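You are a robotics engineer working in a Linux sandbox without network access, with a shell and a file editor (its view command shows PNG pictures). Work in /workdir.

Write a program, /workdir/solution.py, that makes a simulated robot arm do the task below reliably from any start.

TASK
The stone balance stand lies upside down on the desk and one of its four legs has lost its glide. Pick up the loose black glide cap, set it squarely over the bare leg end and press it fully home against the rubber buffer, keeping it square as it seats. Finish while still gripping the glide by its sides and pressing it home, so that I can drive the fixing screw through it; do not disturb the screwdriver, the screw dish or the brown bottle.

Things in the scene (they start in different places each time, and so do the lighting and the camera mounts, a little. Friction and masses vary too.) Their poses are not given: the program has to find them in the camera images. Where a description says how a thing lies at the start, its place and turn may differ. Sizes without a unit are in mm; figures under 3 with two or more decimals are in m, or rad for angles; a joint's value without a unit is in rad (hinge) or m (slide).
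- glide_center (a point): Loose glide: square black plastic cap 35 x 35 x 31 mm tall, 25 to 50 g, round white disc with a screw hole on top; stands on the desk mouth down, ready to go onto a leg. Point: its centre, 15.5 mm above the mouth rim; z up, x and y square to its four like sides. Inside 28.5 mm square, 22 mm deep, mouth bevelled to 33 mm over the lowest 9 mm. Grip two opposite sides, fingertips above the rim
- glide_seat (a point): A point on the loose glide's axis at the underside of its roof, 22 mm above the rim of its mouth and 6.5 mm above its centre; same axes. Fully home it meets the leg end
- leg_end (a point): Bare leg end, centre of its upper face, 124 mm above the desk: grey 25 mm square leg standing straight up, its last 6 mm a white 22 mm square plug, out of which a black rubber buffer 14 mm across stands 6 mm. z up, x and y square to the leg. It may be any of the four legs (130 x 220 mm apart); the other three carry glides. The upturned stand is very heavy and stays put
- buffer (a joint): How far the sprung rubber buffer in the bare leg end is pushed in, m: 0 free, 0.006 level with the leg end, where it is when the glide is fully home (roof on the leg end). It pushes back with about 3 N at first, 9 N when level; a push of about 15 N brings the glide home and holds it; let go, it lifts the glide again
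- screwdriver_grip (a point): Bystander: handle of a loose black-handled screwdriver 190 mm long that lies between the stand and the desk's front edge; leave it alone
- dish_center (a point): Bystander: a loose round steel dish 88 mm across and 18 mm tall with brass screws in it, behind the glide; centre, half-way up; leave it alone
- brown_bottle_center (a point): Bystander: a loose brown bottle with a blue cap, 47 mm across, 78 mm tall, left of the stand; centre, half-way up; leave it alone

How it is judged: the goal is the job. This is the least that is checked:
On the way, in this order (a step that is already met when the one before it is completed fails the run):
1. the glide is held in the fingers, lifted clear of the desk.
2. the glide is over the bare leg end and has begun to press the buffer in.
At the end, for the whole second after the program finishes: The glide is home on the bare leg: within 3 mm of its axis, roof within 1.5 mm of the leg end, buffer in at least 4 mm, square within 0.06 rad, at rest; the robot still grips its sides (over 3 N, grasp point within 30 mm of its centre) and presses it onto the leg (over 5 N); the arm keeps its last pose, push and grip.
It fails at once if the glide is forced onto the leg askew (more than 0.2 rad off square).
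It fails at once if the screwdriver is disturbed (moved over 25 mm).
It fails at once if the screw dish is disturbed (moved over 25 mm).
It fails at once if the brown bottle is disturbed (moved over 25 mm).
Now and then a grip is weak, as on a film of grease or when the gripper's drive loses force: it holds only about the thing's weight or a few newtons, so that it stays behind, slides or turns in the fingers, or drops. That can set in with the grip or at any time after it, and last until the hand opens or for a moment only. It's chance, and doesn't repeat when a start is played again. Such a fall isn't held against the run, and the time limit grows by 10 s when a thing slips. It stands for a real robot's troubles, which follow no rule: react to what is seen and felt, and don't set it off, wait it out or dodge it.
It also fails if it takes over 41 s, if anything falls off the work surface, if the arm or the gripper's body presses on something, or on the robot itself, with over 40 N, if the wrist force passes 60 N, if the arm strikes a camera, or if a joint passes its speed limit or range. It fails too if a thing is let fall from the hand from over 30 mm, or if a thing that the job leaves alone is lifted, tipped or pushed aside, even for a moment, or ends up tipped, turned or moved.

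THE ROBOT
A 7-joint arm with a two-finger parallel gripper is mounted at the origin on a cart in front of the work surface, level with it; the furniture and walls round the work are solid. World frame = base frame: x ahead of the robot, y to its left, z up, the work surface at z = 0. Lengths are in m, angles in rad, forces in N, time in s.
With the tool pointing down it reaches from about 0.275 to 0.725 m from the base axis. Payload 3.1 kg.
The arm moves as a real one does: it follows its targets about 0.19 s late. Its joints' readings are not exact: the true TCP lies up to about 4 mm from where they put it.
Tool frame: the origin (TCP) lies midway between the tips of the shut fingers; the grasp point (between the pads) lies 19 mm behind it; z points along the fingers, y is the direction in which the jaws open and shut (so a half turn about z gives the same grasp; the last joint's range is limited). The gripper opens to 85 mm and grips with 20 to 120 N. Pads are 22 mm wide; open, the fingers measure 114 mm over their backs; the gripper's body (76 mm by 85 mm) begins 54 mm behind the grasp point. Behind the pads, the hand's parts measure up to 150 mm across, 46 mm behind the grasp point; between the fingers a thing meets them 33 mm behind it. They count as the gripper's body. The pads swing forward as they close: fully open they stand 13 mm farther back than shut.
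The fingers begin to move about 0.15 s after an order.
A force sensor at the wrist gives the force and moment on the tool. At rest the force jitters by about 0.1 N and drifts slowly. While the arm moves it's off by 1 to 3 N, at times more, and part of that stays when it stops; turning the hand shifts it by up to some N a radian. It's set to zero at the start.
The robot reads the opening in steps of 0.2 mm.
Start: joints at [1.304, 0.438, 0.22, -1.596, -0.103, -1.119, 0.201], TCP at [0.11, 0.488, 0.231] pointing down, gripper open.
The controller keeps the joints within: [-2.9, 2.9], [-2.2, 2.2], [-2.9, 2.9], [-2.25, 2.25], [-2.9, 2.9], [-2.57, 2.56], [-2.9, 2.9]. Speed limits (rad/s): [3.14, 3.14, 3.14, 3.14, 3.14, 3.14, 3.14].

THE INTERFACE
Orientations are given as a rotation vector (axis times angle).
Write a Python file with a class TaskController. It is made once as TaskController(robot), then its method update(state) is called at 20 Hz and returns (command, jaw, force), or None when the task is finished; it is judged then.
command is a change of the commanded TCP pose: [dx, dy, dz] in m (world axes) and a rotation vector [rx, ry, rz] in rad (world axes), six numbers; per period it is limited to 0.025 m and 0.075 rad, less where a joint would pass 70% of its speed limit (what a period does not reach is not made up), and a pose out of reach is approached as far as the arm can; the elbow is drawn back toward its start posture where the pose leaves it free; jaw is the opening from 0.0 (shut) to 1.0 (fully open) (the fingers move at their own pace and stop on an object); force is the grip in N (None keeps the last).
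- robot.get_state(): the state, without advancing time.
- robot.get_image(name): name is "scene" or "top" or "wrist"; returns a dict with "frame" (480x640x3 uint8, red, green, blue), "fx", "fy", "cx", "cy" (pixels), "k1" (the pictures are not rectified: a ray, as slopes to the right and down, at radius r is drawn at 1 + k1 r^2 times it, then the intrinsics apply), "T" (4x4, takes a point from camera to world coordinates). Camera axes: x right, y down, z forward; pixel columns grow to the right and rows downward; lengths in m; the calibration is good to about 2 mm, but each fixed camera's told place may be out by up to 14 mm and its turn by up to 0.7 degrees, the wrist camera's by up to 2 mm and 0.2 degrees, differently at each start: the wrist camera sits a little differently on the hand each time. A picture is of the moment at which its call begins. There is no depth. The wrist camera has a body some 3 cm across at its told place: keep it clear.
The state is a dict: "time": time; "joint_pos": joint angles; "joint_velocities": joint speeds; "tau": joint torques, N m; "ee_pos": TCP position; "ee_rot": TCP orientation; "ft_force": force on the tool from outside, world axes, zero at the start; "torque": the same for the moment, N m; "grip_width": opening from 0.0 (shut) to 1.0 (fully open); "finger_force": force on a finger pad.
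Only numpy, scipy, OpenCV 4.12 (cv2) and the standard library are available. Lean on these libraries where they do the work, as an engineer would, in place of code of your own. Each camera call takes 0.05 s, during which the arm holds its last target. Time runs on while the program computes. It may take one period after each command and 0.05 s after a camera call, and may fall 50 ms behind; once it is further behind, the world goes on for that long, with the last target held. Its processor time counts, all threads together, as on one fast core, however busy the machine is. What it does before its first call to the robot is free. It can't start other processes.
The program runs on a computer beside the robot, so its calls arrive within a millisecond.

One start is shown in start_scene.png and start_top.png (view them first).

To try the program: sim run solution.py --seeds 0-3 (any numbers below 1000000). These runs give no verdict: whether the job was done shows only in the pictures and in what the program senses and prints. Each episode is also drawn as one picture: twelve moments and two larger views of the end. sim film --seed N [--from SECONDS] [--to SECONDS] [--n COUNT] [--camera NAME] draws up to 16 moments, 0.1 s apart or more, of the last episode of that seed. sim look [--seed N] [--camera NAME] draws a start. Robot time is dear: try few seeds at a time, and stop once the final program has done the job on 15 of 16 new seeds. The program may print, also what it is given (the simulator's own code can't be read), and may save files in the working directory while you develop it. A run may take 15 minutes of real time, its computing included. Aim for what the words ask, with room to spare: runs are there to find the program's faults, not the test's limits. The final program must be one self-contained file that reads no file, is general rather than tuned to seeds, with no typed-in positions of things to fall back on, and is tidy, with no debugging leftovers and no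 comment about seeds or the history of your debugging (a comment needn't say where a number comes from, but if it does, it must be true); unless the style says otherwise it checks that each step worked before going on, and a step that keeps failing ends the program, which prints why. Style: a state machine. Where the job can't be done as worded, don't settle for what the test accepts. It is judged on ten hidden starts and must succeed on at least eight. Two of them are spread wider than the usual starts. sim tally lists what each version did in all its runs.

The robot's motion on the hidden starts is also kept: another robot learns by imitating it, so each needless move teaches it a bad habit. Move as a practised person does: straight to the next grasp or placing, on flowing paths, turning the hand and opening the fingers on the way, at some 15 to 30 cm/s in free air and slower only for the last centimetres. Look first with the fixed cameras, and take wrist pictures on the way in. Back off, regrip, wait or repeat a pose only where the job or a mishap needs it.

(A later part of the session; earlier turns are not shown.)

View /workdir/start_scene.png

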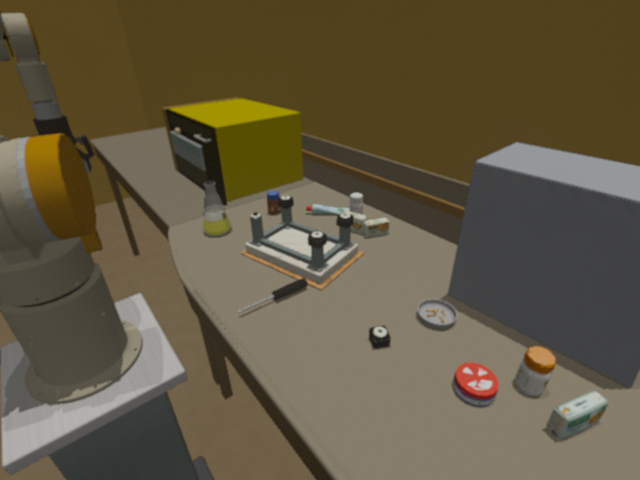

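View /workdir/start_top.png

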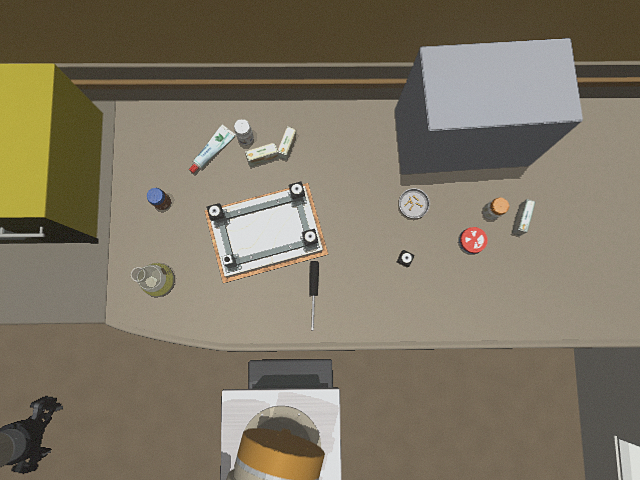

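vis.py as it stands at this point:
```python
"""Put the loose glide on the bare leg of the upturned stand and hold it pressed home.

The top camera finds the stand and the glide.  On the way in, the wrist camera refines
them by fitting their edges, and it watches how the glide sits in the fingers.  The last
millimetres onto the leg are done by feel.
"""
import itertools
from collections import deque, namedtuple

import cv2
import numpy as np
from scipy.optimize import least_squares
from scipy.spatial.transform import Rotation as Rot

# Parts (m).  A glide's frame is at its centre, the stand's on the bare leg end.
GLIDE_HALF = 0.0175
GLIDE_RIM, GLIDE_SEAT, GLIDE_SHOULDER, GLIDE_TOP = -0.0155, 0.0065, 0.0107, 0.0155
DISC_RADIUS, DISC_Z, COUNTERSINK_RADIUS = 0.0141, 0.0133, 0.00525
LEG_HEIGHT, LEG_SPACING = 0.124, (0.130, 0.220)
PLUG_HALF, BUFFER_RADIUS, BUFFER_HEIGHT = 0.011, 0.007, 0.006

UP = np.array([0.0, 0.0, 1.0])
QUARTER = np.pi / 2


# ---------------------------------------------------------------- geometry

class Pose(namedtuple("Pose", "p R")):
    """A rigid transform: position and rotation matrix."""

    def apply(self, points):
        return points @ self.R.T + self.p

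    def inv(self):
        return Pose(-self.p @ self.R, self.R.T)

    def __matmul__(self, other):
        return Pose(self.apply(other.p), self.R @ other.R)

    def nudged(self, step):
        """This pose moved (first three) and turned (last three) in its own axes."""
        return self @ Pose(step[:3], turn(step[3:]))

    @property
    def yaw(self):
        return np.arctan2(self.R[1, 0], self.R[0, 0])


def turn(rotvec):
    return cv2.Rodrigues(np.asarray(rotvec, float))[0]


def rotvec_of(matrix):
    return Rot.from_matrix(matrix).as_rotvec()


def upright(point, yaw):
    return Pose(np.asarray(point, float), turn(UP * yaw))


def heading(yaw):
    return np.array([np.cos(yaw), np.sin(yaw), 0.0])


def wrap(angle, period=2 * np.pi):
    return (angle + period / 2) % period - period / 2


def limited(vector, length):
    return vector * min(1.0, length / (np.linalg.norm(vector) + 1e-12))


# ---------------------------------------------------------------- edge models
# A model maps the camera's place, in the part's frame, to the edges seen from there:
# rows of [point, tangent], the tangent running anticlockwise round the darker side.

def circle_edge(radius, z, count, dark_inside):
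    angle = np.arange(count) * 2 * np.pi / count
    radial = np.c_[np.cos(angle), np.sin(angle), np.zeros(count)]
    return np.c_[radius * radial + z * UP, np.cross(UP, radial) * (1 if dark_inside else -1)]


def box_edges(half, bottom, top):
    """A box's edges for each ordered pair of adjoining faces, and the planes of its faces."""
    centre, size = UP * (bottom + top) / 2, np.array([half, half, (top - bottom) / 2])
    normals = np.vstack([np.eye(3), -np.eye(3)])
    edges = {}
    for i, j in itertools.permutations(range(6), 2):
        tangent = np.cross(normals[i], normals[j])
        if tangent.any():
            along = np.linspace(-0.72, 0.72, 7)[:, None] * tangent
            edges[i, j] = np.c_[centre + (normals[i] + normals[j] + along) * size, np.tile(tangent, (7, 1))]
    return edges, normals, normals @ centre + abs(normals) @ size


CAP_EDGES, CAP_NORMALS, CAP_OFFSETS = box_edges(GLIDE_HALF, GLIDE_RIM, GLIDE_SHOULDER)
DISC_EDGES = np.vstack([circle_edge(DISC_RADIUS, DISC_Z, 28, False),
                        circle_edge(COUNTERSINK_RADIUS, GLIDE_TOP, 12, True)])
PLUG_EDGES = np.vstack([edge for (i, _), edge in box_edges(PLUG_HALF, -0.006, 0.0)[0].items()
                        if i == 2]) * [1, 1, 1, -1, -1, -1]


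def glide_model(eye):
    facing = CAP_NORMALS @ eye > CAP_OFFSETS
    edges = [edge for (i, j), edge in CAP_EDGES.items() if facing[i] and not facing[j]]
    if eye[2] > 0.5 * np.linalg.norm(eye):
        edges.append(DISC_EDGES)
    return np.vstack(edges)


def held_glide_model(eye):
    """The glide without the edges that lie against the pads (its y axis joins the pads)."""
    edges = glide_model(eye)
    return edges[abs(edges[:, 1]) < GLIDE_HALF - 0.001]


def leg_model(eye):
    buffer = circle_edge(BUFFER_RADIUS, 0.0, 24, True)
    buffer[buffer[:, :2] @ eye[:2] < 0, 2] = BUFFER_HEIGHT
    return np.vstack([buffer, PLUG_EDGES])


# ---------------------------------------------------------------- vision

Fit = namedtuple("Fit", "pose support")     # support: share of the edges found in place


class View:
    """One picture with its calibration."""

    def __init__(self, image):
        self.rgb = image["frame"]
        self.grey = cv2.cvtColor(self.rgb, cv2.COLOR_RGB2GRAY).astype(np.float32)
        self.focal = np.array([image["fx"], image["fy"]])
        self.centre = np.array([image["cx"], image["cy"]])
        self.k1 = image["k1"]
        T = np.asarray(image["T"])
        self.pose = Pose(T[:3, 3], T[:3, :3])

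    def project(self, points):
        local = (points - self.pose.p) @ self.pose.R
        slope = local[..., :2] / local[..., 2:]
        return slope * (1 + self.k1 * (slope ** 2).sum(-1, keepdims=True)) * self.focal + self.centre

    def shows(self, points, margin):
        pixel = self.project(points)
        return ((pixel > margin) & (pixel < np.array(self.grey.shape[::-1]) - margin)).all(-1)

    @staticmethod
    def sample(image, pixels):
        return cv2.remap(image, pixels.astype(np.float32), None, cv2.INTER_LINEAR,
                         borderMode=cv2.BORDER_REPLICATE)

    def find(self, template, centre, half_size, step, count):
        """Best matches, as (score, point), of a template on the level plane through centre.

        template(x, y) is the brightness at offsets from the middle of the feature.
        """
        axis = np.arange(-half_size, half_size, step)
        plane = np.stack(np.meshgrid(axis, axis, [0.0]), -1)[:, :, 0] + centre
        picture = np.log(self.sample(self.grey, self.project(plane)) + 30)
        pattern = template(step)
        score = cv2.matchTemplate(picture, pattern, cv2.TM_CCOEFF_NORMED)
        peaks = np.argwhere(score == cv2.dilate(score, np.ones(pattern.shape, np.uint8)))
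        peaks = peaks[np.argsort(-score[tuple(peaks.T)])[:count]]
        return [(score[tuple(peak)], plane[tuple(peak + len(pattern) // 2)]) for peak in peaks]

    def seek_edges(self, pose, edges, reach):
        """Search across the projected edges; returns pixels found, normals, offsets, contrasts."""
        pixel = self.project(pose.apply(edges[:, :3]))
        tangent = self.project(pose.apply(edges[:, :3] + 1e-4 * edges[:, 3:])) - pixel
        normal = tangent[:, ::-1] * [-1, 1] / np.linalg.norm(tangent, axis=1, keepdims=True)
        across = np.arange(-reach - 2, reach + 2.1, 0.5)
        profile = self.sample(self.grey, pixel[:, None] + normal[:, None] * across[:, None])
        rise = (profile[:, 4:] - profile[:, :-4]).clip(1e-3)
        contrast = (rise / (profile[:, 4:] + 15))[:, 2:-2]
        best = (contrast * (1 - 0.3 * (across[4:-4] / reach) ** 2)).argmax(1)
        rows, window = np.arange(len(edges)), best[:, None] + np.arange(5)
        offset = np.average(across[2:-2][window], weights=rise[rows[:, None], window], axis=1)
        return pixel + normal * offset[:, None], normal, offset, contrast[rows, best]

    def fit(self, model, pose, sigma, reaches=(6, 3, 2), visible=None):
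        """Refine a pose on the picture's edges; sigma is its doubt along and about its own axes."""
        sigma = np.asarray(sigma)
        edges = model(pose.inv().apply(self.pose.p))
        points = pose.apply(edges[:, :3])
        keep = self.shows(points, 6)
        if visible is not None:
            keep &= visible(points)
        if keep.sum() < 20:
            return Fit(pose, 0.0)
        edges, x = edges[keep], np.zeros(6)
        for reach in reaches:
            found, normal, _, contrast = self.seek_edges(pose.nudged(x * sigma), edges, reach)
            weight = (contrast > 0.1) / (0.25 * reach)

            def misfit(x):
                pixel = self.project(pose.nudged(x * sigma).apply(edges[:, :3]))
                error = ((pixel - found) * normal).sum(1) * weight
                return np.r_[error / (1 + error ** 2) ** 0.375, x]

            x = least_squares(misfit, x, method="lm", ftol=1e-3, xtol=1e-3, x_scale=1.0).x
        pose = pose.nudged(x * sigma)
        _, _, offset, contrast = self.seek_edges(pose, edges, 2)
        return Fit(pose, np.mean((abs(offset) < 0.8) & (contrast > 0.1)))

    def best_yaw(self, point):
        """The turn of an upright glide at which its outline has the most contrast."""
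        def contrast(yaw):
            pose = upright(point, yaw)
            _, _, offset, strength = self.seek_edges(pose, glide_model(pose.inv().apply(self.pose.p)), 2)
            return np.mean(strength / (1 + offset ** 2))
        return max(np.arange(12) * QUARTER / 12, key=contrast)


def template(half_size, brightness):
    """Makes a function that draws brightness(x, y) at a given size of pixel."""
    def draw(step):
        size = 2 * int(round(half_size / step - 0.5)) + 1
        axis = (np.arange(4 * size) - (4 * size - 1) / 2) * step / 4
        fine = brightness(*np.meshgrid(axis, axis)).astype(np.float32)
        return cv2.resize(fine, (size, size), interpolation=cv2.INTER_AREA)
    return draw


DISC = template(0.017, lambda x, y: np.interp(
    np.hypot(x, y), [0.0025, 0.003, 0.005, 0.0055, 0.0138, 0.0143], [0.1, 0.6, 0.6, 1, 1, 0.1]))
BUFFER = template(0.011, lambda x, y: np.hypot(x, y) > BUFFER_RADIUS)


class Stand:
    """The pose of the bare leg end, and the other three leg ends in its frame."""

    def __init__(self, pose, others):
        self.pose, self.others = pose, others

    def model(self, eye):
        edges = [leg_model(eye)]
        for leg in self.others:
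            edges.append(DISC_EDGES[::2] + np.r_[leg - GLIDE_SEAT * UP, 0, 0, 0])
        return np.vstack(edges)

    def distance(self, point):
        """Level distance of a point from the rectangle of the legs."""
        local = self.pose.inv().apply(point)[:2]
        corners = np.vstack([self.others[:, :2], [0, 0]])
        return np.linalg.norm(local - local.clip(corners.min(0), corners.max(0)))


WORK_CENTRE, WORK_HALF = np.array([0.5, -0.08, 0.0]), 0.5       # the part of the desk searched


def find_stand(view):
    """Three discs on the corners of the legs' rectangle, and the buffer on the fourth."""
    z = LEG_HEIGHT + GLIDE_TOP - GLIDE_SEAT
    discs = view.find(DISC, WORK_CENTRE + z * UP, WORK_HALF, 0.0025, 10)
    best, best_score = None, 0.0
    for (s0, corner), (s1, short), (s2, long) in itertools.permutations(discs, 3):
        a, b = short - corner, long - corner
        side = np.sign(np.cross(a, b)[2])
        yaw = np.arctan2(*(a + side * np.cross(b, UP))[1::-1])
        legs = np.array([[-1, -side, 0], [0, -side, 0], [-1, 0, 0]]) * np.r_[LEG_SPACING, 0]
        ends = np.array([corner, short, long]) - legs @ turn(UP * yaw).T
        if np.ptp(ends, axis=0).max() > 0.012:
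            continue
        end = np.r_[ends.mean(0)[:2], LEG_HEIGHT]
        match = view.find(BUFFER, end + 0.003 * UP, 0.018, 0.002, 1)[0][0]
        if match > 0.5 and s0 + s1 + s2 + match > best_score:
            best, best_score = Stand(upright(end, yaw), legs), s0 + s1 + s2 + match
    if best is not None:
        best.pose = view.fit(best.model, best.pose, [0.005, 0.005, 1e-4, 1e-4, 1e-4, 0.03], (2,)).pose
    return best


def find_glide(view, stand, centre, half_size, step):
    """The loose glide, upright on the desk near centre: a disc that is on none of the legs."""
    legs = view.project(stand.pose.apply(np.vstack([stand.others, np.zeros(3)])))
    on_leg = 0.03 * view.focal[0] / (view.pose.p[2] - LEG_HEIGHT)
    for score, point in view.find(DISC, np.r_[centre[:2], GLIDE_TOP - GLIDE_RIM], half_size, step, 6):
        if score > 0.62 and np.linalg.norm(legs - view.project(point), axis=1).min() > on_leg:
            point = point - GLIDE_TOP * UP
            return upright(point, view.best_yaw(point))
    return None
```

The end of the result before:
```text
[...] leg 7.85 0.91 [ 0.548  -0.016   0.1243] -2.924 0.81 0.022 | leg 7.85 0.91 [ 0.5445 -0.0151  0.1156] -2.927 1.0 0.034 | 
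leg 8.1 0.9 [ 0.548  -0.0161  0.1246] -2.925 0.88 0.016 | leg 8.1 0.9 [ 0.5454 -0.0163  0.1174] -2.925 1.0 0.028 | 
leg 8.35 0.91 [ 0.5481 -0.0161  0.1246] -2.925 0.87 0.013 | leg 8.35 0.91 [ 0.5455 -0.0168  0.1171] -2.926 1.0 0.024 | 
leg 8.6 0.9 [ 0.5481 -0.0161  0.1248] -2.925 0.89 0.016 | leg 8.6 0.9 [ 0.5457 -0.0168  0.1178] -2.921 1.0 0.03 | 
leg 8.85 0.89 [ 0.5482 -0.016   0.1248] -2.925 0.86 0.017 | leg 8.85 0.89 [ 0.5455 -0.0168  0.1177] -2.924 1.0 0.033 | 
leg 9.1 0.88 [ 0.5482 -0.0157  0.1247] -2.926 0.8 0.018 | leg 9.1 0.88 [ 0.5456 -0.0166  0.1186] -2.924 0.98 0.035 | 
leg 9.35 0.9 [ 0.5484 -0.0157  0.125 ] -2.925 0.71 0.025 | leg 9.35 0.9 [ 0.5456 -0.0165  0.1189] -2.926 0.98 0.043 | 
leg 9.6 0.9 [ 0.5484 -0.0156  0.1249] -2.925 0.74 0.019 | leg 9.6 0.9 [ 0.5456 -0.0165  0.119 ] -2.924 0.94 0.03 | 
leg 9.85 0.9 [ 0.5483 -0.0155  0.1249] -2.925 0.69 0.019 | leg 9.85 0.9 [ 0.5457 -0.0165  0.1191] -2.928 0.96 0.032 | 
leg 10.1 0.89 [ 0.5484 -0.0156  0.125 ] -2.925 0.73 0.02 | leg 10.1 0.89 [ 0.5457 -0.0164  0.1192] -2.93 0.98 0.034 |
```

```bash
cd /workdir; cat > t6.py <<'E'
from vis import *
import pickle,time
np.set_printoptions(precision=2,suppress=True,linewidth=200)
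ims_=[]
for n,k in ((345380,0),(320268,6)):
    v=View(pickle.load(open(f'd/s{k}.pkl','rb'))['top']);s=find_stand(v)
    log,ims=pickle.load(open(f'd/h{n}.pkl','rb'))
    for st,im in ims:
        v=View(im)
        if 7.5<st['time']<9.4:
            sc,p=v.find(BUFFER,s.pose.p+.003*UP,.045,.001,1)[0]
            f=v.fit(s.model,Pose(p-.003*UP,s.pose.R),[.005,.005,.004,1e-4,1e-4,.03])
            e=leg_model(f.pose.inv().apply(v.pose.p))
            _,_,o,c=v.seek_edges(f.pose,e,2);mm=(v.pose.p[2]-.124)/v.focal[0]*1e3/.95
            print(round(st['time'],1),o[:24].reshape(8,3).mean(1)*mm,np.median(o[24:].reshape(4,7),axis=1)*mm,np.median(c[24:].reshape(4,7),axis=1))
E
python3 t6.py
```

```text
7.6 [-0.56 -0.19 -0.48 -0.62 -0.51 -0.36 -0.4  -0.5 ] [0.18 0.25 0.13 0.21] [0.33 0.4  0.35 0.36]
7.8 [-0.42 -0.59 -0.85 -0.86 -0.58 -0.13 -0.19 -0.14] [ 0.11 -0.04  0.45  0.02] [0.35 0.28 0.36 0.36]
8.1 [-0.17 -0.24 -0.63 -0.78 -0.72 -0.6  -0.29 -0.11] [ 0.37  0.02 -0.48  0.51] [0.01 0.31 0.27 0.23]
8.3 [-0.2  -0.33 -0.33 -0.67 -0.77 -0.65 -0.34 -0.26] [ 0.06  0.03 -0.45  0.03] [0.32 0.3  0.28 0.31]
8.6 [-0.22 -0.26 -0.35 -0.7  -0.67 -0.55 -0.33 -0.2 ] [ 0.05  0.05 -0.61  0.02] [0.33 0.28 0.27 0.3 ]
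8.8 [-0.21 -0.39 -0.35 -0.66 -0.69 -0.6  -0.31 -0.25] [ 0.04  0.01 -0.64 -0.  ] [0.34 0.32 0.26 0.29]
9.1 [-0.07 -0.26 -0.4  -0.74 -0.73 -0.56 -0.29 -0.22] [-0.03  0.03 -0.63  0.02] [0.34 0.29 0.26 0.3 ]
9.3 [-0.03 -0.17 -0.37 -0.79 -0.85 -0.68 -0.21 -0.18] [-0.18  0.01 -0.62  0.01] [0.34 0.31 0.26 0.29]
7.6 [-0.19 -0.13 -0.58 -0.71 -0.62 -0.5  -0.41 -0.21] [0.11 0.34 0.43 0.41] [0.52 0.44 0.41 0.45]
7.8 [-0.1  -0.18 -0.6  -0.75 -0.7  -0.49 -0.33 -0.16] [0.11 0.13 0.65 0.53] [0.5  0.4  0.41 0.29]
8.1 [-0.25 -0.22 -0.47 -0.64 -0.67 -0.45 -0.22 -0.31] [0.18 0.11 0.56 0.22] [0.31 0.39 0.41 0.45]
8.3 [-0.28 -0.3  -0.43 -0.72 -0.71 -0.48 -0.13 -0.23] [0.17 0.32 0.51 0.15] [0.48 0.4  0.4  0.44]
8.6 [-0.11 -0.38 -0.42 -0.65 -0.65 -0.52 -0.06 -0.27] [0.09 0.43 0.48 0.11] [0.5  0.46 0.42 0.42]
8.8 [-0.2  -0.34 -0.45 -0.68 -0.67 -0.51 -0.11 -0.1 ] [0.16 0.35 0.51 0.13] [0.32 0.47 0.41 0.41]
9.1 [-0.12 -0.28 -0.44 -0.68 -0.74 -0.53 -0.26 -0.15] [0.12 0.29 0.48 0.3 ] [0.31 0.43 0.41 0.36]
9.3 [-0.06 -0.29 -0.44 -0.79 -0.75 -0.53 -0.19 -0.12] [0.06 0.3  0.58 0.09] [0.29 0.39 0.4  0.35]
```

```bash
cd /workdir; python3 - <<'E'
s=open('vis.py').read()
s=s.replace("PLUG_HALF, BUFFER_RADIUS, BUFFER_HEIGHT = 0.011, 0.007, 0.006","BUFFER_TRAVEL = 0.006\nPLUG_HALF, BUFFER_RADIUS, BUFFER_SHOULDER = 0.01085, 0.00675, 0.0052     # as seen: their edges are rounded")
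s=s.replace("2] = BUFFER_HEIGHT","2] = BUFFER_SHOULDER")
open('vis.py','w').write(s)
E
cat > ctl.py <<'E'


# ---------------------------------------------------------------- motion

PERIOD, ARM_LAG = 0.05, 0.21
MAX_STEP, MAX_TURN = 0.0245, 0.074
HAND_DOWN = np.diag([1.0, -1.0, -1.0])      # tool axes of a hand that points down at yaw 0


def hand_down(point, yaw):
    return upright(point, yaw) @ Pose(np.zeros(3), HAND_DOWN)


def glide_toward(velocity, gap, speed, accel, dt):
    """The next velocity on the way to closing a gap, within a speed and an acceleration."""
    distance, ease = np.linalg.norm(gap), 0.06 * accel
    wanted = min(speed, np.sqrt(1.4 * accel * distance + ease ** 2) - ease)
    return velocity + limited(gap * wanted / (distance + 1e-12) - velocity, accel * dt)


class Arm:
    """Leads a smooth reference toward a goal and turns it into commands."""

    def __init__(self, state):
        self.ref = self.sent = Pose(np.array(state["ee_pos"]), turn(state["ee_rot"]))
        self.velocity, self.spin = np.zeros(3), np.zeros(3)
        self.trim = np.zeros(6)             # standing error of the arm's own servo
        self.time = state["time"]
        self.history = deque([(self.time, self.ref, self.ref)], maxlen=12)

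    def learn_trim(self, time, hand):
        """Compare where the hand is with where it was sent one lag ago, on axes that are still."""
        _, ref, sent = min(self.history, key=lambda entry: abs(entry[0] - time + ARM_LAG))
        error = np.r_[hand.p - sent.p, rotvec_of(hand.R @ sent.R.T)]
        moved = np.r_[self.ref.p - ref.p, rotvec_of(self.ref.R @ ref.R.T)]
        still = abs(moved) < np.repeat([0.0015, 0.005], 3)
        self.trim += 0.2 * still * (error - self.trim)

    def move(self, time, goal, speed=0.28, climb=0.25):
        dt = np.clip(time - self.time, PERIOD, 2 * PERIOD) / 5
        for _ in range(5):
            gap = goal.p - self.ref.p
            self.velocity[:2] = glide_toward(self.velocity[:2], gap[:2], speed, 0.8, dt)
            self.velocity[2:] = glide_toward(self.velocity[2:], gap[2:], climb, 0.9, dt)
            self.spin = glide_toward(self.spin, rotvec_of(goal.R @ self.ref.R.T), 0.9, 3.0, dt)
            self.ref = Pose(self.ref.p + self.velocity * dt, turn(self.spin * dt) @ self.ref.R)
        return self.send(time)

    def send(self, time):
        step = limited(self.ref.p - self.trim[:3] - self.sent.p, MAX_STEP)
        twist = limited(rotvec_of(turn(-self.trim[3:]) @ self.ref.R @ self.sent.R.T), MAX_TURN)
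        self.sent = Pose(self.sent.p + step, turn(twist) @ self.sent.R)
        self.time = time
        self.history.append((time, self.ref, self.sent))
        return np.r_[step, twist]


JAW_SPAN = 0.085
JAW_OPEN = 0.058 / JAW_SPAN
GRIP_FORCE = 70.0
TIP_ABOVE_RIM = 0.007
CRUISE_Z = 0.207
GRASP = Pose(UP * (GLIDE_RIM + TIP_ABOVE_RIM), HAND_DOWN)       # the hand in the glide's frame


class TaskController:
    def __init__(self, robot):
        self.robot = robot
        self.arm = None
        self.state, self.entered = self.survey, 0.0
        self.jaw = 1.0
        self.last_picture = -1.0
        self.done = False

    def update(self, state):
        self.arm = self.arm or Arm(state)
        self.sense(state)
        command = self.state()
        if self.done:
            return None
        return (self.arm.send(self.time) if command is None else command), self.jaw, GRIP_FORCE

    def sense(self, state):
        self.time = state["time"]
        self.hand = Pose(np.array(state["ee_pos"]), turn(state["ee_rot"]))
        self.force = np.array(state["ft_force"])
        self.width = state["grip_width"] * JAW_SPAN
        self.squeeze = state["finger_force"]

    def enter(self, state):
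        self.state, self.entered = state, self.time
        print(f"{self.time:5.2f} s  {state.__name__}")

    def picture(self, name):
        view = View(self.robot.get_image(name))
        self.time = self.last_picture = self.time + PERIOD
        return view

    def survey(self):
        view = self.picture("top")
        self.stand = find_stand(view)
        glide = find_glide(view, self.stand, WORK_CENTRE, WORK_HALF, 0.0025)
        self.glide = upright(glide.p, 0.35 + wrap(glide.yaw - 0.35, QUARTER))
        self.seen = 0
        self.enter(self.reach)

    def reach(self):
        self.arm.learn_trim(self.time, self.hand)
        grasp = self.glide @ GRASP
        away = np.linalg.norm((grasp.p - self.hand.p)[:2])
        if away < 0.15 and self.hand.p[2] > 0.045 and self.time > self.last_picture + 0.18:
            view = self.picture("wrist")
            glide = self.glide if self.seen else find_glide(view, self.stand, self.glide.p, 0.06, 0.001)
            if glide is not None:
                glide = upright(glide.p, self.glide.yaw + wrap(glide.yaw - self.glide.yaw, QUARTER))
                fit = view.fit(glide_model, glide, [0.005, 0.005, 0.002, 1e-4, 1e-4, 0.2])
                print("   glide", self.hand.p, fit.pose.p, fit.pose.yaw, fit.support)
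                if fit.support > 0.7:
                    self.glide, self.seen = fit.pose, self.seen + 1
        grasp = self.glide @ GRASP
        ref = self.arm.ref
        miss = np.linalg.norm((grasp.p - ref.p)[:2]) + 0.03 * abs(wrap(grasp.yaw - ref.yaw))
        height = np.interp(miss, [0.003, 0.008, 0.06, 0.25], [0.0, 0.04, 0.09, 0.22])
        z = max(grasp.p[2] + height, np.interp(self.stand.distance(ref.p), [0.07, 0.11], [0.19, 0.0]),
                0.0 if self.seen else 0.1)
        if np.linalg.norm(grasp.p - self.hand.p) < 0.006 and np.linalg.norm(grasp.p - ref.p) < 0.001:
            self.jaw = 0.0
            self.enter(self.grip)
        return self.arm.move(self.time, Pose(np.r_[grasp.p[:2], z], grasp.R),
                             climb=np.interp(ref.p[2] - grasp.p[2], [0.01, 0.06], [0.07, 0.22]))

    def grip(self):
        if self.squeeze > 15 and self.width < 0.038 or self.time > self.entered + 1.5:
            self.held = self.hand.inv() @ self.glide
            self.pickup = self.hand.p
            yaw = self.hand.yaw + wrap(self.stand.pose.yaw - self.hand.yaw, QUARTER)
            self.quarter = upright(np.zeros(3), QUARTER * round((yaw - self.stand.pose.yaw) / QUARTER))
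            self.stand.pose.p[2] = LEG_HEIGHT + self.glide.p[2] + GLIDE_RIM
            self.seen = 0
            self.enter(self.carry)
        return self.arm.move(self.time, self.glide @ GRASP)

    def home(self):
        return self.stand.pose @ self.quarter @ Pose(-GLIDE_SEAT * UP, np.eye(3)) @ self.held.inv()

    def watch(self):
        hand = self.hand
        view = self.picture("wrist")
        fit = view.fit(held_glide_model, hand @ self.held, [0.003, 0.002, 0.003, 0.003, 0.05, 0.01])
        if fit.support > 0.6:
            self.held = hand.inv() @ fit.pose
        print(f"{self.time:5.2f} held", self.held.p * 1e3, rotvec_of(HAND_DOWN @ self.held.R), round(fit.support, 2), self.width, self.squeeze)

        def visible(points):
            eye, local = hand.inv().apply(view.pose.p), hand.inv().apply(points)
            at_rim = eye + (local - eye) * (TIP_ABOVE_RIM - eye[2]) / (local[:, 2:] - eye[2])
            return at_rim[:, 0] > np.interp(abs(at_rim[:, 1]), [0.035, 0.06], [0.0195, -0.005])
        end = self.stand.pose
        if hand.p[2] > 0.17 and view.shows(end.p, 50) and visible(end.p[None])[0]:
            if not self.seen:
                score, point = view.find(BUFFER, end.p + 0.003 * UP, 0.045, 0.001, 1)[0]
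                end = Pose(point - 0.003 * UP, end.R)
            others = end.apply(self.stand.others)
            wide = (view.shows(others, 25) & visible(others)).any()
            fit = view.fit(self.stand.model, end, [0.005, 0.005, 0.003 if wide else 1e-4, 1e-4, 1e-4, 0.03 if wide else 0.005], visible=visible)
            print("   leg", hand.p, fit.pose.p, fit.pose.yaw, wide, fit.support)
            if fit.support > 0.6:
                self.stand.pose, self.seen = fit.pose, self.seen + 1

    def carry(self):
        self.arm.learn_trim(self.time, self.hand)
        if self.time > self.last_picture + 0.13:
            self.watch()
        home, ref = self.home(), self.arm.ref
        way = (home.p - self.pickup)[:2]
        goal = self.pickup[:2] + limited(way, np.interp(ref.p[2], [0.015, 0.05, 0.13, 0.15], [0.0, 0.04, 0.11, 1.0]))
        miss = np.linalg.norm((home.p - ref.p)[:2])
        z = min(CRUISE_Z, home.p[2] + np.interp(miss, [0.002, 0.02], [0.034, 0.1])) if self.seen >= 2 else CRUISE_Z
        if self.seen >= 2 and np.linalg.norm((home.p - self.hand.p)[:2]) < 0.0015 and ref.p[2] < home.p[2] + 0.045:
            self.zero = self.force.copy()
            self.enter(self.insert)
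        return self.arm.move(self.time, Pose(np.r_[goal, z], home.R if ref.p[2] > 0.04 else ref.R))

    def insert(self):
        home = self.home()
        force = self.force - self.zero
        print(f"{self.time:5.2f}", (self.hand.p - home.p) * 1e3, (self.arm.ref.p - home.p) * 1e3, force, self.squeeze)
        if self.arm.ref.p[2] < home.p[2] + 0.0045:
            self.enter(self.press)
        return self.arm.move(self.time, Pose(home.p + 0.003 * UP, home.R), climb=0.035)

    def press(self):
        home = self.home()
        force = self.force - self.zero
        print(f"{self.time:5.2f}", (self.hand.p - home.p) * 1e3, (self.arm.ref.p - home.p) * 1e3, force, self.squeeze)
        if self.time < self.entered + 3:
            self.arm.ref.p[2] -= np.clip((16 - force[2]) * 3e-5, -0.0004, 0.0004)
        if self.time > self.entered + 5:
            self.watch()
            self.done = True
E
cat > dev.py <<'E'

import pickle
np.set_printoptions(precision=4,suppress=True,linewidth=200)
_Base=TaskController
class _Rec:
    def __init__(s,r): s.r=r; s.ims=[]
    def get_state(s): return s.r.get_state()
    def get_image(s,n):
        st=s.r.get_state(); im=s.r.get_image(n); s.ims.append((st,n,im)); return im
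class TaskController(_Base):
    def __init__(s,robot):
        s.rec=_Rec(robot); s.log=[]; super().__init__(s.rec)
    def update(s,st):
        try: out=super().update(st)
        except Exception:
            import traceback; print(traceback.format_exc()); out=None
        s.log.append((st,s.state.__name__,s.arm.ref.p.copy(),s.arm.sent.p.copy(),s.jaw))
        if st['time']>50: out=None
        if out is None:
            n='%06d'%int(s.rec.ims[0][2]['T'][0,3]*1e6); print('log',n)
            pickle.dump((s.log,s.rec.ims),open(f'd/r{n}.pkl','wb'))
        return out
E
cat vis.py ctl.py dev.py > run.py; sim run run.py --seeds 0
```

```text
seed 0: ran (15.0 s, 0.15 s of it while the program computed)
  peaks (forces smoothed over 0.04 s; joint_speed as a share of its limit): {'wrist_N': 25.97, 'joint_speed': 0.27}
  printed:
     0.05 s  reach
       glide [ 0.5133 -0.1987  0.1882] [ 0.5736 -0.3281  0.0149] 0.11516420385588388 0.9878048780487805
       glide [ 0.5444 -0.2541  0.1508] [ 0.5735 -0.3278  0.0143] 0.11730195138723797 1.0
       glide [ 0.5614 -0.2986  0.1066] [ 0.5736 -0.3272  0.0144] 0.12046043770712456 0.9634146341463414
       glide [ 0.5712 -0.3199  0.0675] [ 0.5737 -0.3269  0.015 ] 0.11737842601064069 1.0
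     4.65 s  grip
     5.20 s  carry
     5.30 held [  2.1505   0.4407 -13.5598] [-0.0009  0.0149  0.0009] 1.0 0.03377704918032787 71.61913812160492
     5.50 held [  2.1725   0.4405 -13.5533] [-0.0009  0.0148  0.0018] 1.0 0.03377704918032787 69.69093471765518
     5.70 held [  2.1658   0.432  -13.5451] [-0.0009  0.0144  0.0018] 1.0 0.03377704918032787 69.68474507331848
     5.90 held [  2.1566   0.4432 -13.5328] [-0.0008  0.0142  0.0022] 1.0 0.03377704918032787 69.6924564242363
     6.10 held [  2.1781   0.4526 -13.5618] [-0.0008  0.0145  0.0018] 1.0 0.03377704918032787 69.70127642154694
     6.30 held [  2.176    0.4667 -13.5611] [-0.0007  0.0142  0.0017] 1.0 0.03377704918032787 69.70473736524582
     6.50 held [  2.1827   0.472  -13.5801] [-0.0007  0.014   0.0015] 1.0 0.03377704918032787 69.70453530550003
       leg [ 0.5178 -0.1986  0.1926] [ 0.4448 -0.0403  0.1239] -2.9699171404053164 True 1.0
     6.70 held [  2.193    0.4673 -13.6085] [-0.0006  0.0145  0.0012] 1.0 0.03377704918032787 69.70466047525406
       leg [ 0.4966 -0.1468  0.2043] [ 0.4447 -0.0403  0.1241] -2.972017182674248 True 1.0
     6.90 held [  2.2445   0.4579 -13.6774] [-0.0006  0.0131  0.0013] 0.98 0.03377704918032787 69.70415890216827
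       leg [ 0.4734 -0.1004  0.2072] [ 0.4448 -0.0405  0.124 ] -2.9720291494671143 True 0.8852459016393442
     7.10 held [  2.2251   0.4583 -13.6593] [-0.0008  0.0144  0.0001] 1.0 0.03377704918032787 69.70414459705353
       leg [ 0.4565 -0.0688  0.2057] [ 0.4453 -0.0405  0.1225] -2.970936849574609 True 0.8
     7.30 held [  2.2104   0.4807 -13.6439] [-0.0009  0.0135 -0.0009] 1.0 0.03377704918032787 69.7035813331604
       leg [ 0.4495 -0.0505  0.1969] [ 0.4453 -0.0403  0.1228] -2.972878003204716 True 0.8163265306122449
     7.50 held [  2.3213   0.449  -13.7855] [-0.001   0.0137 -0.0017] 0.98 0.03377704918032787 69.71384882926941
     7.60 s  insert
     7.65 [ 0.5776 -0.4577 46.0799] [ 0.0108 -0.0047 35.4606] [-0.1928 -0.7387  0.4117] 69.71415013074875
     7.70 [ 0.2054 -0.2404 42.3026] [ 0.0058 -0.0025 33.8115] [ 0.2276  0.0246 -0.195 ] 69.71418589353561
     7.75 [-0.2725 -0.0083 39.2771] [ 0.0031 -0.0014 32.0615] [-0.4035 -0.0772  0.5549] 69.711973965168
     7.80 [-0.4878  0.1964 36.8454] [ 0.0017 -0.0007 30.3115] [0.6405 0.3051 0.6604] 69.7017753124237
     7.85 [-0.5181  0.3379 34.7128] [ 0.0009 -0.0004 28.5615] [ 0.6599 -0.2357  0.8398] 69.6982079744339
     7.90 [-0.5446  0.4152 32.717 ] [ 0.0005 -0.0002 26.8115] [0.3331 0.3122 1.0562] 69.69566076993942
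     7.95 [-0.6378  0.4565 30.7457] [ 0.0003 -0.0001 25.0615] [ 0.2669 -0.0883  0.8445] 69.69248324632645
     8.00 [-0.7559  0.4809 28.794 ] [ 0.0001 -0.0001 23.3115] [-0.0846 -0.4735  0.7047] 69.68804329633713
     8.05 [-0.8717  0.4927 26.8678] [ 0.0001 -0.     21.5615] [0.2524 0.1278 0.1274] 69.68563735485077
     8.10 [-0.9608  0.4984 24.9831] [ 0.     -0.     19.8115] [ 0.5518 -0.0547  1.1374] 69.68210130929947
     8.15 [-1.0222  0.5016 23.1289] [ 0.     -0.     18.0615] [-0.2125 -0.5518  0.7116] 69.68035250902176
     8.20 [-1.069   0.5049 21.304 ] [ 0.     -0.     16.3115] [-0.0417 -0.1138  0.7582] 69.67823177576065
     8.25 [-1.1012  0.5044 19.4959] [ 0.     -0.     14.5615] [ 0.5303 -0.8049  0.8187] 69.67789649963379
     8.30 [-1.1321  0.507  17.705 ] [ 0.     -0.     12.8115] [ 0.8098 -0.5898  0.6932] 69.67836409807205
     8.35 [-1.1524  0.5032 15.9266] [ 0.     -0.     11.0615] [-0.2327 -1.0528  1.3405] 69.6773412823677
     8.40 [-1.1668  0.5051 14.156 ] [ 0.     -0.      9.3115] [ 0.3531 -0.7132  1.1719] 69.67792600393295
     8.45 [-1.1865  0.5048 12.3853] [ 0.     -0.      7.5615] [-0.2171 -0.3959  1.0574] 69.6774110198021
     8.50 [-1.1913  0.5018 10.6264] [ 0.     -0.      5.9083] [ 0.4805 -0.2139  0.7122] 69.6777480840683
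     8.55 [-1.2012  0.5041  8.8704] [ 0.     -0.      4.7542] [ 0.4579 -0.5955  0.407 ] 69.6771839261055
     8.60 [-1.1951  0.4964  7.2468] [ 0.     -0.      4.0202] [-0.281  -0.008   4.3142] 69.98107641935349
     8.60 s  press
     8.65 [-1.1863  0.4997  5.8443] [ 0.     -0.      3.5767] [-0.5368 -0.7229  5.3265] 70.11346757411957
     8.70 [-1.1876  0.4935  4.6132] [ 0.     -0.      3.2565] [-0.5937  0.2444  7.0035] 70.2706629037857
     8.75 [-1.1781  0.4984  3.7047] [ 0.     -0.      2.9866] [-0.5605  0.7429  7.9272] 70.3785091638565
     8.80 [-1.1773  0.4966  3.0219] [ 0.     -0.      2.7444] [-0.827   0.8273  8.4564] 70.47510355710983
     8.85 [-1.1696  0.5031  2.518 ] [ 0.     -0.      2.5181] [-1.4536  1.0521  8.7523] 70.54478108882904
     8.90 [-1.1652  0.4883  2.2013] [ 0.     -0.      2.3007] [-2.8724  2.2361 17.5257] 71.88713997602463
     8.95 [-1.1599  0.4838  2.1926] [ 0.     -0.      2.3464] [-3.9932  2.5754 18.8967] 71.95192784070969
     9.00 [-1.1534  0.4732  2.1679] [ 0.     -0.      2.4333] [-4.9318  3.7546 24.2341] 72.65287846326828
     9.05 [-1.1511  0.4722  2.1581] [ 0.     -0.      2.6804] [-5.5637  3.6351 26.1469] 72.90495425462723
     9.10 [-1.1511  0.47    2.1554] [ 0.     -0.      2.9848] [-5.5722  4.2545 26.2116] 72.9072493314743
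     9.15 [-1.1506  0.4643  2.161 ] [ 0.     -0.      3.2911] [-5.3426  3.9121 25.7687] 72.88071870803833
     9.20 [-1.1479  0.466   2.1606] [ 0.     -0.      3.5842] [-5.2587  3.9704 25.4247] 72.86064505577087
     9.25 [-1.1542  0.4681  2.1593] [ 0.     -0.      3.8669] [-5.2246  4.0847 25.3707] 72.83899247646332
     9.30 [-1.158   0.4627  2.1594] [ 0.    -0.     4.148] [-5.0273  3.955  25.0385] 72.82197296619415
     9.35 [-1.1491  0.4665  2.1639] [ 0.     -0.      4.4192] [-4.8975  3.978  24.8258] 72.80419260263443
     9.40 [-1.1466  0.4661  2.1643] [ 0.    -0.     4.684] [-4.7443  3.9884 24.6333] 72.78874844312668
     9.45 [-1.1512  0.4628  2.1647] [ 0.    -0.     4.943] [-4.8381  4.1078 24.4422] 72.77168065309525
     9.50 [-1.1509  0.4619  2.1663] [ 0.     -0.      5.1962] [-5.0037  4.0848 24.3342] 72.75798082351685
     9.55 [-1.1554  0.463   2.1644] [ 0.     -0.      5.4463] [-4.7687  4.1754 24.362 ] 72.74306505918503
     9.60 [-1.1523  0.4596  2.1664] [ 0.     -0.      5.6971] [-4.664   4.1327 24.2059] 72.73081451654434
     9.65 [-1.1528  0.4601  2.1658] [ 0.     -0.      5.9433] [-4.725   3.981  24.1671] 72.7170118689537
     9.70 [-1.1554  0.4574  2.1698] [ 0.     -0.      6.1883] [-4.2831  4.1008 23.5222] 72.67261326313019
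     9.75 [-1.1686  0.4565  2.1755] [ 0.    -0.     6.414] [-3.0379  3.5942 21.9329] 72.56937950849533
     9.80 [-1.1739  0.4615  2.1805] [ 0.    -0.     6.592] [-1.8828  3.745  20.3649] 72.42381066083908
     9.85 [-1.1757  0.4592  2.1847] [ 0.     -0.      6.7229] [-0.963   3.4286 19.861 ] 72.29981392621994
     9.90 [-1.1878  0.4613  2.1865] [ 0.     -0.      6.8387] [-0.4254  3.2946 18.6154] 72.1386793255806
     9.95 [-1.1955  0.4586  2.1887] [ 0.     -0.      6.9172] [ 0.3701  3.0134 18.0962] 72.00017988681793
    10.00 [-1.2032  0.4574  2.1938] [ 0.     -0.      6.9801] [ 0.9785  2.6588 17.1797] 71.8670466542244
    10.05 [-1.2106  0.459   2.1964] [ 0.     -0.      7.0155] [ 1.275   2.4407 16.6085] 71.77927941083908
    10.10 [-1.2158  0.4578  2.199 ] [ 0.     -0.      7.0337] [ 1.6221  2.1741 16.3252] 71.68689161539078
    10.15 [-1.2238  0.4574  2.2016] [ 0.     -0.      7.0435] [ 1.9335  2.121  15.7077] 71.60417228937149
    10.20 [-1.231   0.4518  2.2026] [ 0.     -0.      7.0347] [ 2.158   2.1742 15.6354] 71.57717764377594
    10.25 [-1.2413  0.4426  2.2048] [ 0.     -0.      7.0238] [ 2.1673  2.8021 15.18  ] 71.54067724943161
    10.30 [-1.2356  0.4412  2.208 ] [ 0.     -0.      6.9992] [ 2.5099  2.7708 14.9605] 71.52814239263535
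    10.35 [-1.2411  0.4391  2.2051] [ 0.    -0.     6.968] [ 2.6274  2.6957 14.4522] 71.48817926645279
    10.40 [-1.2422  0.4432  2.2083] [ 0.     -0.      6.9216] [ 2.5979  2.8409 14.431 ] 71.4694932103157
    10.45 [-1.2456  0.4374  2.209 ] [ 0.     -0.      6.8745] [ 2.7142  2.8799 14.0848] 71.43946409225464
    10.50 [-1.2507  0.4323  2.2096] [ 0.    -0.     6.817] [ 2.8589  2.9625 14.1073] 71.41537427902222
    10.55 [-1.2523  0.4269  2.21  ] [ 0.     -0.      6.7603] [ 3.0068  2.9887 13.7981] 71.38660311698914
    10.60 [-1.2536  0.4285  2.2121] [ 0.     -0.      6.6942] [ 3.2324  2.9583 13.8587] 71.35727494955063
    10.65 [-1.2539  0.4301  2.2155] [ 0.   -0.    6.63] [ 3.0986  2.9759 13.5763] 71.32421672344208
    10.70 [-1.2532  0.4288  2.2153] [ 0.     -0.      6.5572] [ 3.2667  2.9476 13.1288] 71.29538208246231
    10.75 [-1.2587  0.4286  2.2157] [ 0.     -0.      6.4711] [ 2.916   3.0778 12.8896] 71.26830607652664
    10.80 [-1.261   0.4204  2.2177] [ 0.     -0.      6.3778] [ 3.2201  3.0016 12.6156] 71.24304592609406
    10.85 [-1.2598  0.4213  2.2203] [ 0.     -0.      6.2763] [ 3.2956  3.0303 12.4353] 71.21135115623474
    10.90 [-1.2606  0.4186  2.222 ] [ 0.     -0.      6.1693] [ 3.5284  3.0794 12.4786] 71.17773056030273
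    10.95 [-1.2663  0.4191  2.222 ] [ 0.     -0.      6.0637] [ 3.4754  3.0659 12.1696] 71.15498274564743
    11.00 [-1.2668  0.4133  2.2234] [ 0.     -0.      5.9488] [ 3.7861  3.1132 11.7458] 71.12372249364853
    11.05 [-1.2709  0.4173  2.2231] [ 0.     -0.      5.8211] [ 3.6698  3.1298 11.7189] 71.09396874904633
    11.10 [-1.2632  0.4091  2.2282] [ 0.     -0.      5.6927] [ 3.752   2.8757 11.5718] 71.06262803077698
    11.15 [-1.268   0.4087  2.2303] [ 0.     -0.      5.5599] [ 3.7797  3.1506 11.0549] 71.03690475225449
    11.20 [-1.272   0.4087  2.2303] [ 0.     -0.      5.4115] [ 3.9796  3.1645 11.104 ] 71.00933521986008
    11.25 [-1.2743  0.409   2.2333] [ 0.     -0.      5.2646] [ 3.9767  3.0963 10.8536] 70.98274827003479
    11.30 [-1.2794  0.4046  2.2337] [ 0.     -0.      5.1102] [ 4.0814  3.1748 10.7877] 70.9556257724762
    11.35 [-1.2813  0.4034  2.2356] [ 0.     -0.      4.9539] [ 4.1     3.2287 10.4033] 70.92827171087265
    11.40 [-1.2828  0.4023  2.239 ] [ 0.    -0.     4.786] [ 4.0534  3.1438 10.5573] 70.90318590402603
    11.45 [-1.2811  0.3969  2.2421] [ 0.     -0.      4.6227] [ 4.0917  3.3703 10.1085] 70.87794810533524
    11.50 [-1.2852  0.4006  2.2425] [ 0.     -0.      4.4459] [4.2285 3.4436 9.7641] 70.8546656370163
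    11.55 [-1.2901  0.3938  2.2475] [ 0.     -0.      4.2589] [4.6131 3.5498 9.8391] 70.83137422800064
    11.60 [-1.2853  0.3938  2.2546] [ 0.    -0.     4.074] [4.3357 3.3652 9.568 ] 70.81282317638397
    11.65 [-1.2862  0.3929  2.2485] [ 0.    -0.     4.074] [3.9945 3.568  9.8155] 70.81185311079025
    11.70 [-1.2602  0.3908  2.2401] [ 0.    -0.     4.074] [ 3.0896  3.6097 10.1105] 70.8529132604599
    11.75 [-1.2609  0.3843  2.2353] [ 0.    -0.     4.074] [ 3.0167  3.6033 10.6913] 70.87651580572128
    11.80 [-1.2585  0.3819  2.2374] [ 0.    -0.     4.074] [ 2.9992  3.942  10.7005] 70.86799889802933
    11.85 [-1.2518  0.3845  2.2357] [ 0.    -0.     4.074] [ 2.5586  3.8735 10.8039] 70.878866314888
    11.90 [-1.2509  0.3821  2.2378] [ 0.    -0.     4.074] [ 2.7828  3.8952 10.5265] 70.87240755558014
    11.95 [-1.25    0.3861  2.2338] [ 0.    -0.     4.074] [ 2.706   3.9354 10.3359] 70.87006866931915
    12.00 [-1.2489  0.3854  2.2376] [ 0.    -0.     4.074] [ 2.6414  4.0631 10.5862] 70.86239039897919
    12.05 [-1.2509  0.3786  2.2386] [ 0.    -0.     4.074] [ 2.4683  4.0621 10.37  ] 70.85847795009613
    12.10 [-1.2468  0.3803  2.2393] [ 0.    -0.     4.074] [ 2.6155  3.9203 10.1694] 70.85208535194397
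    12.15 [-1.2447  0.3791  2.2407] [ 0.    -0.     4.074] [ 2.7633  4.0929 10.2394] 70.84603518247604
    12.20 [-1.2423  0.3771  2.2438] [ 0.    -0.     4.074] [ 2.8658  4.1306 10.2744] 70.84144860506058
    12.25 [-1.2439  0.3767  2.2428] [ 0.    -0.     4.074] [ 2.9002  4.2065 10.0586] 70.83500951528549
    12.30 [-1.2492  0.3719  2.2435] [ 0.    -0.     4.074] [2.6896 4.2541 9.8498] 70.82928746938705
    12.35 [-1.2475  0.3736  2.2459] [ 0.    -0.     4.074] [3.0458 4.1409 9.7325] 70.82404464483261
    12.40 [-1.2443  0.3696  2.2502] [ 0.    -0.     4.074] [2.7894 4.2423 9.9382] 70.8185425400734
    12.45 [-1.2444  0.3685  2.2509] [ 0.    -0.     4.074] [2.8164 4.0975 9.8054] 70.81349194049835
    12.50 [-1.2453  0.3658  2.2511] [ 0.    -0.     4.074] [3.0695 4.1584 9.8224] 70.81009089946747
    12.55 [-1.2483  0.3677  2.2494] [ 0.    -0.     4.074] [2.9601 4.1617 9.699 ] 70.8043098449707
    12.60 [-1.2472  0.3685  2.253 ] [ 0.    -0.     4.074] [3.2612 4.1661 9.6327] 70.80104202032089
    12.65 [-1.2462  0.3658  2.2574] [ 0.    -0.     4.074] [3.0882 4.2702 9.5988] 70.79738080501556
    12.70 [-1.2458  0.3676  2.2577] [ 0.    -0.     4.074] [3.1512 4.377  9.3882] 70.7935631275177
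    12.75 [-1.2426  0.3633  2.2596] [ 0.    -0.     4.074] [2.8806 4.2076 9.5174] 70.79058587551117
    12.80 [-1.2498  0.3635  2.2607] [ 0.    -0.     4.074] [3.022  4.4595 9.5383] 70.79085946083069
    12.85 [-1.2456  0.3637  2.2637] [ 0.    -0.     4.074] [2.9399 4.3132 9.417 ] 70.78886389732361
    12.90 [-1.2451  0.3645  2.2671] [ 0.    -0.     4.074] [3.1142 4.5551 9.4313] 70.78892290592194
    12.95 [-1.2497  0.3593  2.2688] [ 0.    -0.     4.074] [2.9138 4.4082 9.2653] 70.78846156597137
    13.00 [-1.2462  0.358   2.2718] [ 0.    -0.     4.074] [3.1728 4.3588 9.269 ] 70.78865379095078
    13.05 [-1.2516  0.3586  2.2741] [ 0.    -0.     4.074] [3.0951 4.3812 9.3539] 70.78803598880768
    13.10 [-1.2432  0.3568  2.2818] [ 0.    -0.     4.074] [3.1536 4.4722 9.1135] 70.7872787117958
    13.15 [-1.2512  0.3551  2.282 ] [ 0.    -0.     4.074] [3.3194 4.3922 9.3436] 70.7873323559761
    13.20 [-1.252   0.3502  2.2825] [ 0.    -0.     4.074] [3.2493 4.5732 9.4626] 70.78660905361176
    13.25 [-1.2473  0.3555  2.2892] [ 0.    -0.     4.074] [3.1733 4.4943 9.4972] 70.78584104776382
    13.30 [-1.2468  0.3573  2.2899] [ 0.    -0.     4.074] [3.1446 4.365  9.0028] 70.78623622655869
    13.35 [-1.2474  0.3515  2.292 ] [ 0.    -0.     4.074] [3.2244 4.5316 9.4744] 70.78643381595612
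    13.40 [-1.2492  0.3533  2.2948] [ 0.    -0.     4.074] [3.1303 4.5726 9.369 ] 70.78653484582901
    13.45 [-1.2467  0.356   2.2969] [ 0.    -0.     4.074] [3.0704 4.6428 9.4551] 70.78585535287857
    13.50 [-1.251   0.3523  2.2984] [ 0.    -0.     4.074] [3.2935 4.5732 9.3065] 70.78572750091553
    13.55 [-1.2489  0.3495  2.303 ] [ 0.    -0.     4.074] [3.2393 4.5946 9.3019] 70.78567028045654
    13.60 [-1.2449  0.3475  2.3069] [ 0.    -0.     4.074] [3.0996 4.5531 9.3484] 70.78527420759201
    13.65 [-1.2487  0.3494  2.3064] [ 0.    -0.     4.074] [3.2612 4.8812 9.3126] 70.78452497720718
    13.70 held [  2.2165   0.4668 -13.6721] [-0.0009  0.0136 -0.0005] 1.0 0.03377704918032787 70.78452497720718
    log 345380
seed 0 drawn, picture: /workdir/pics/film_27_0.png
1 run
```

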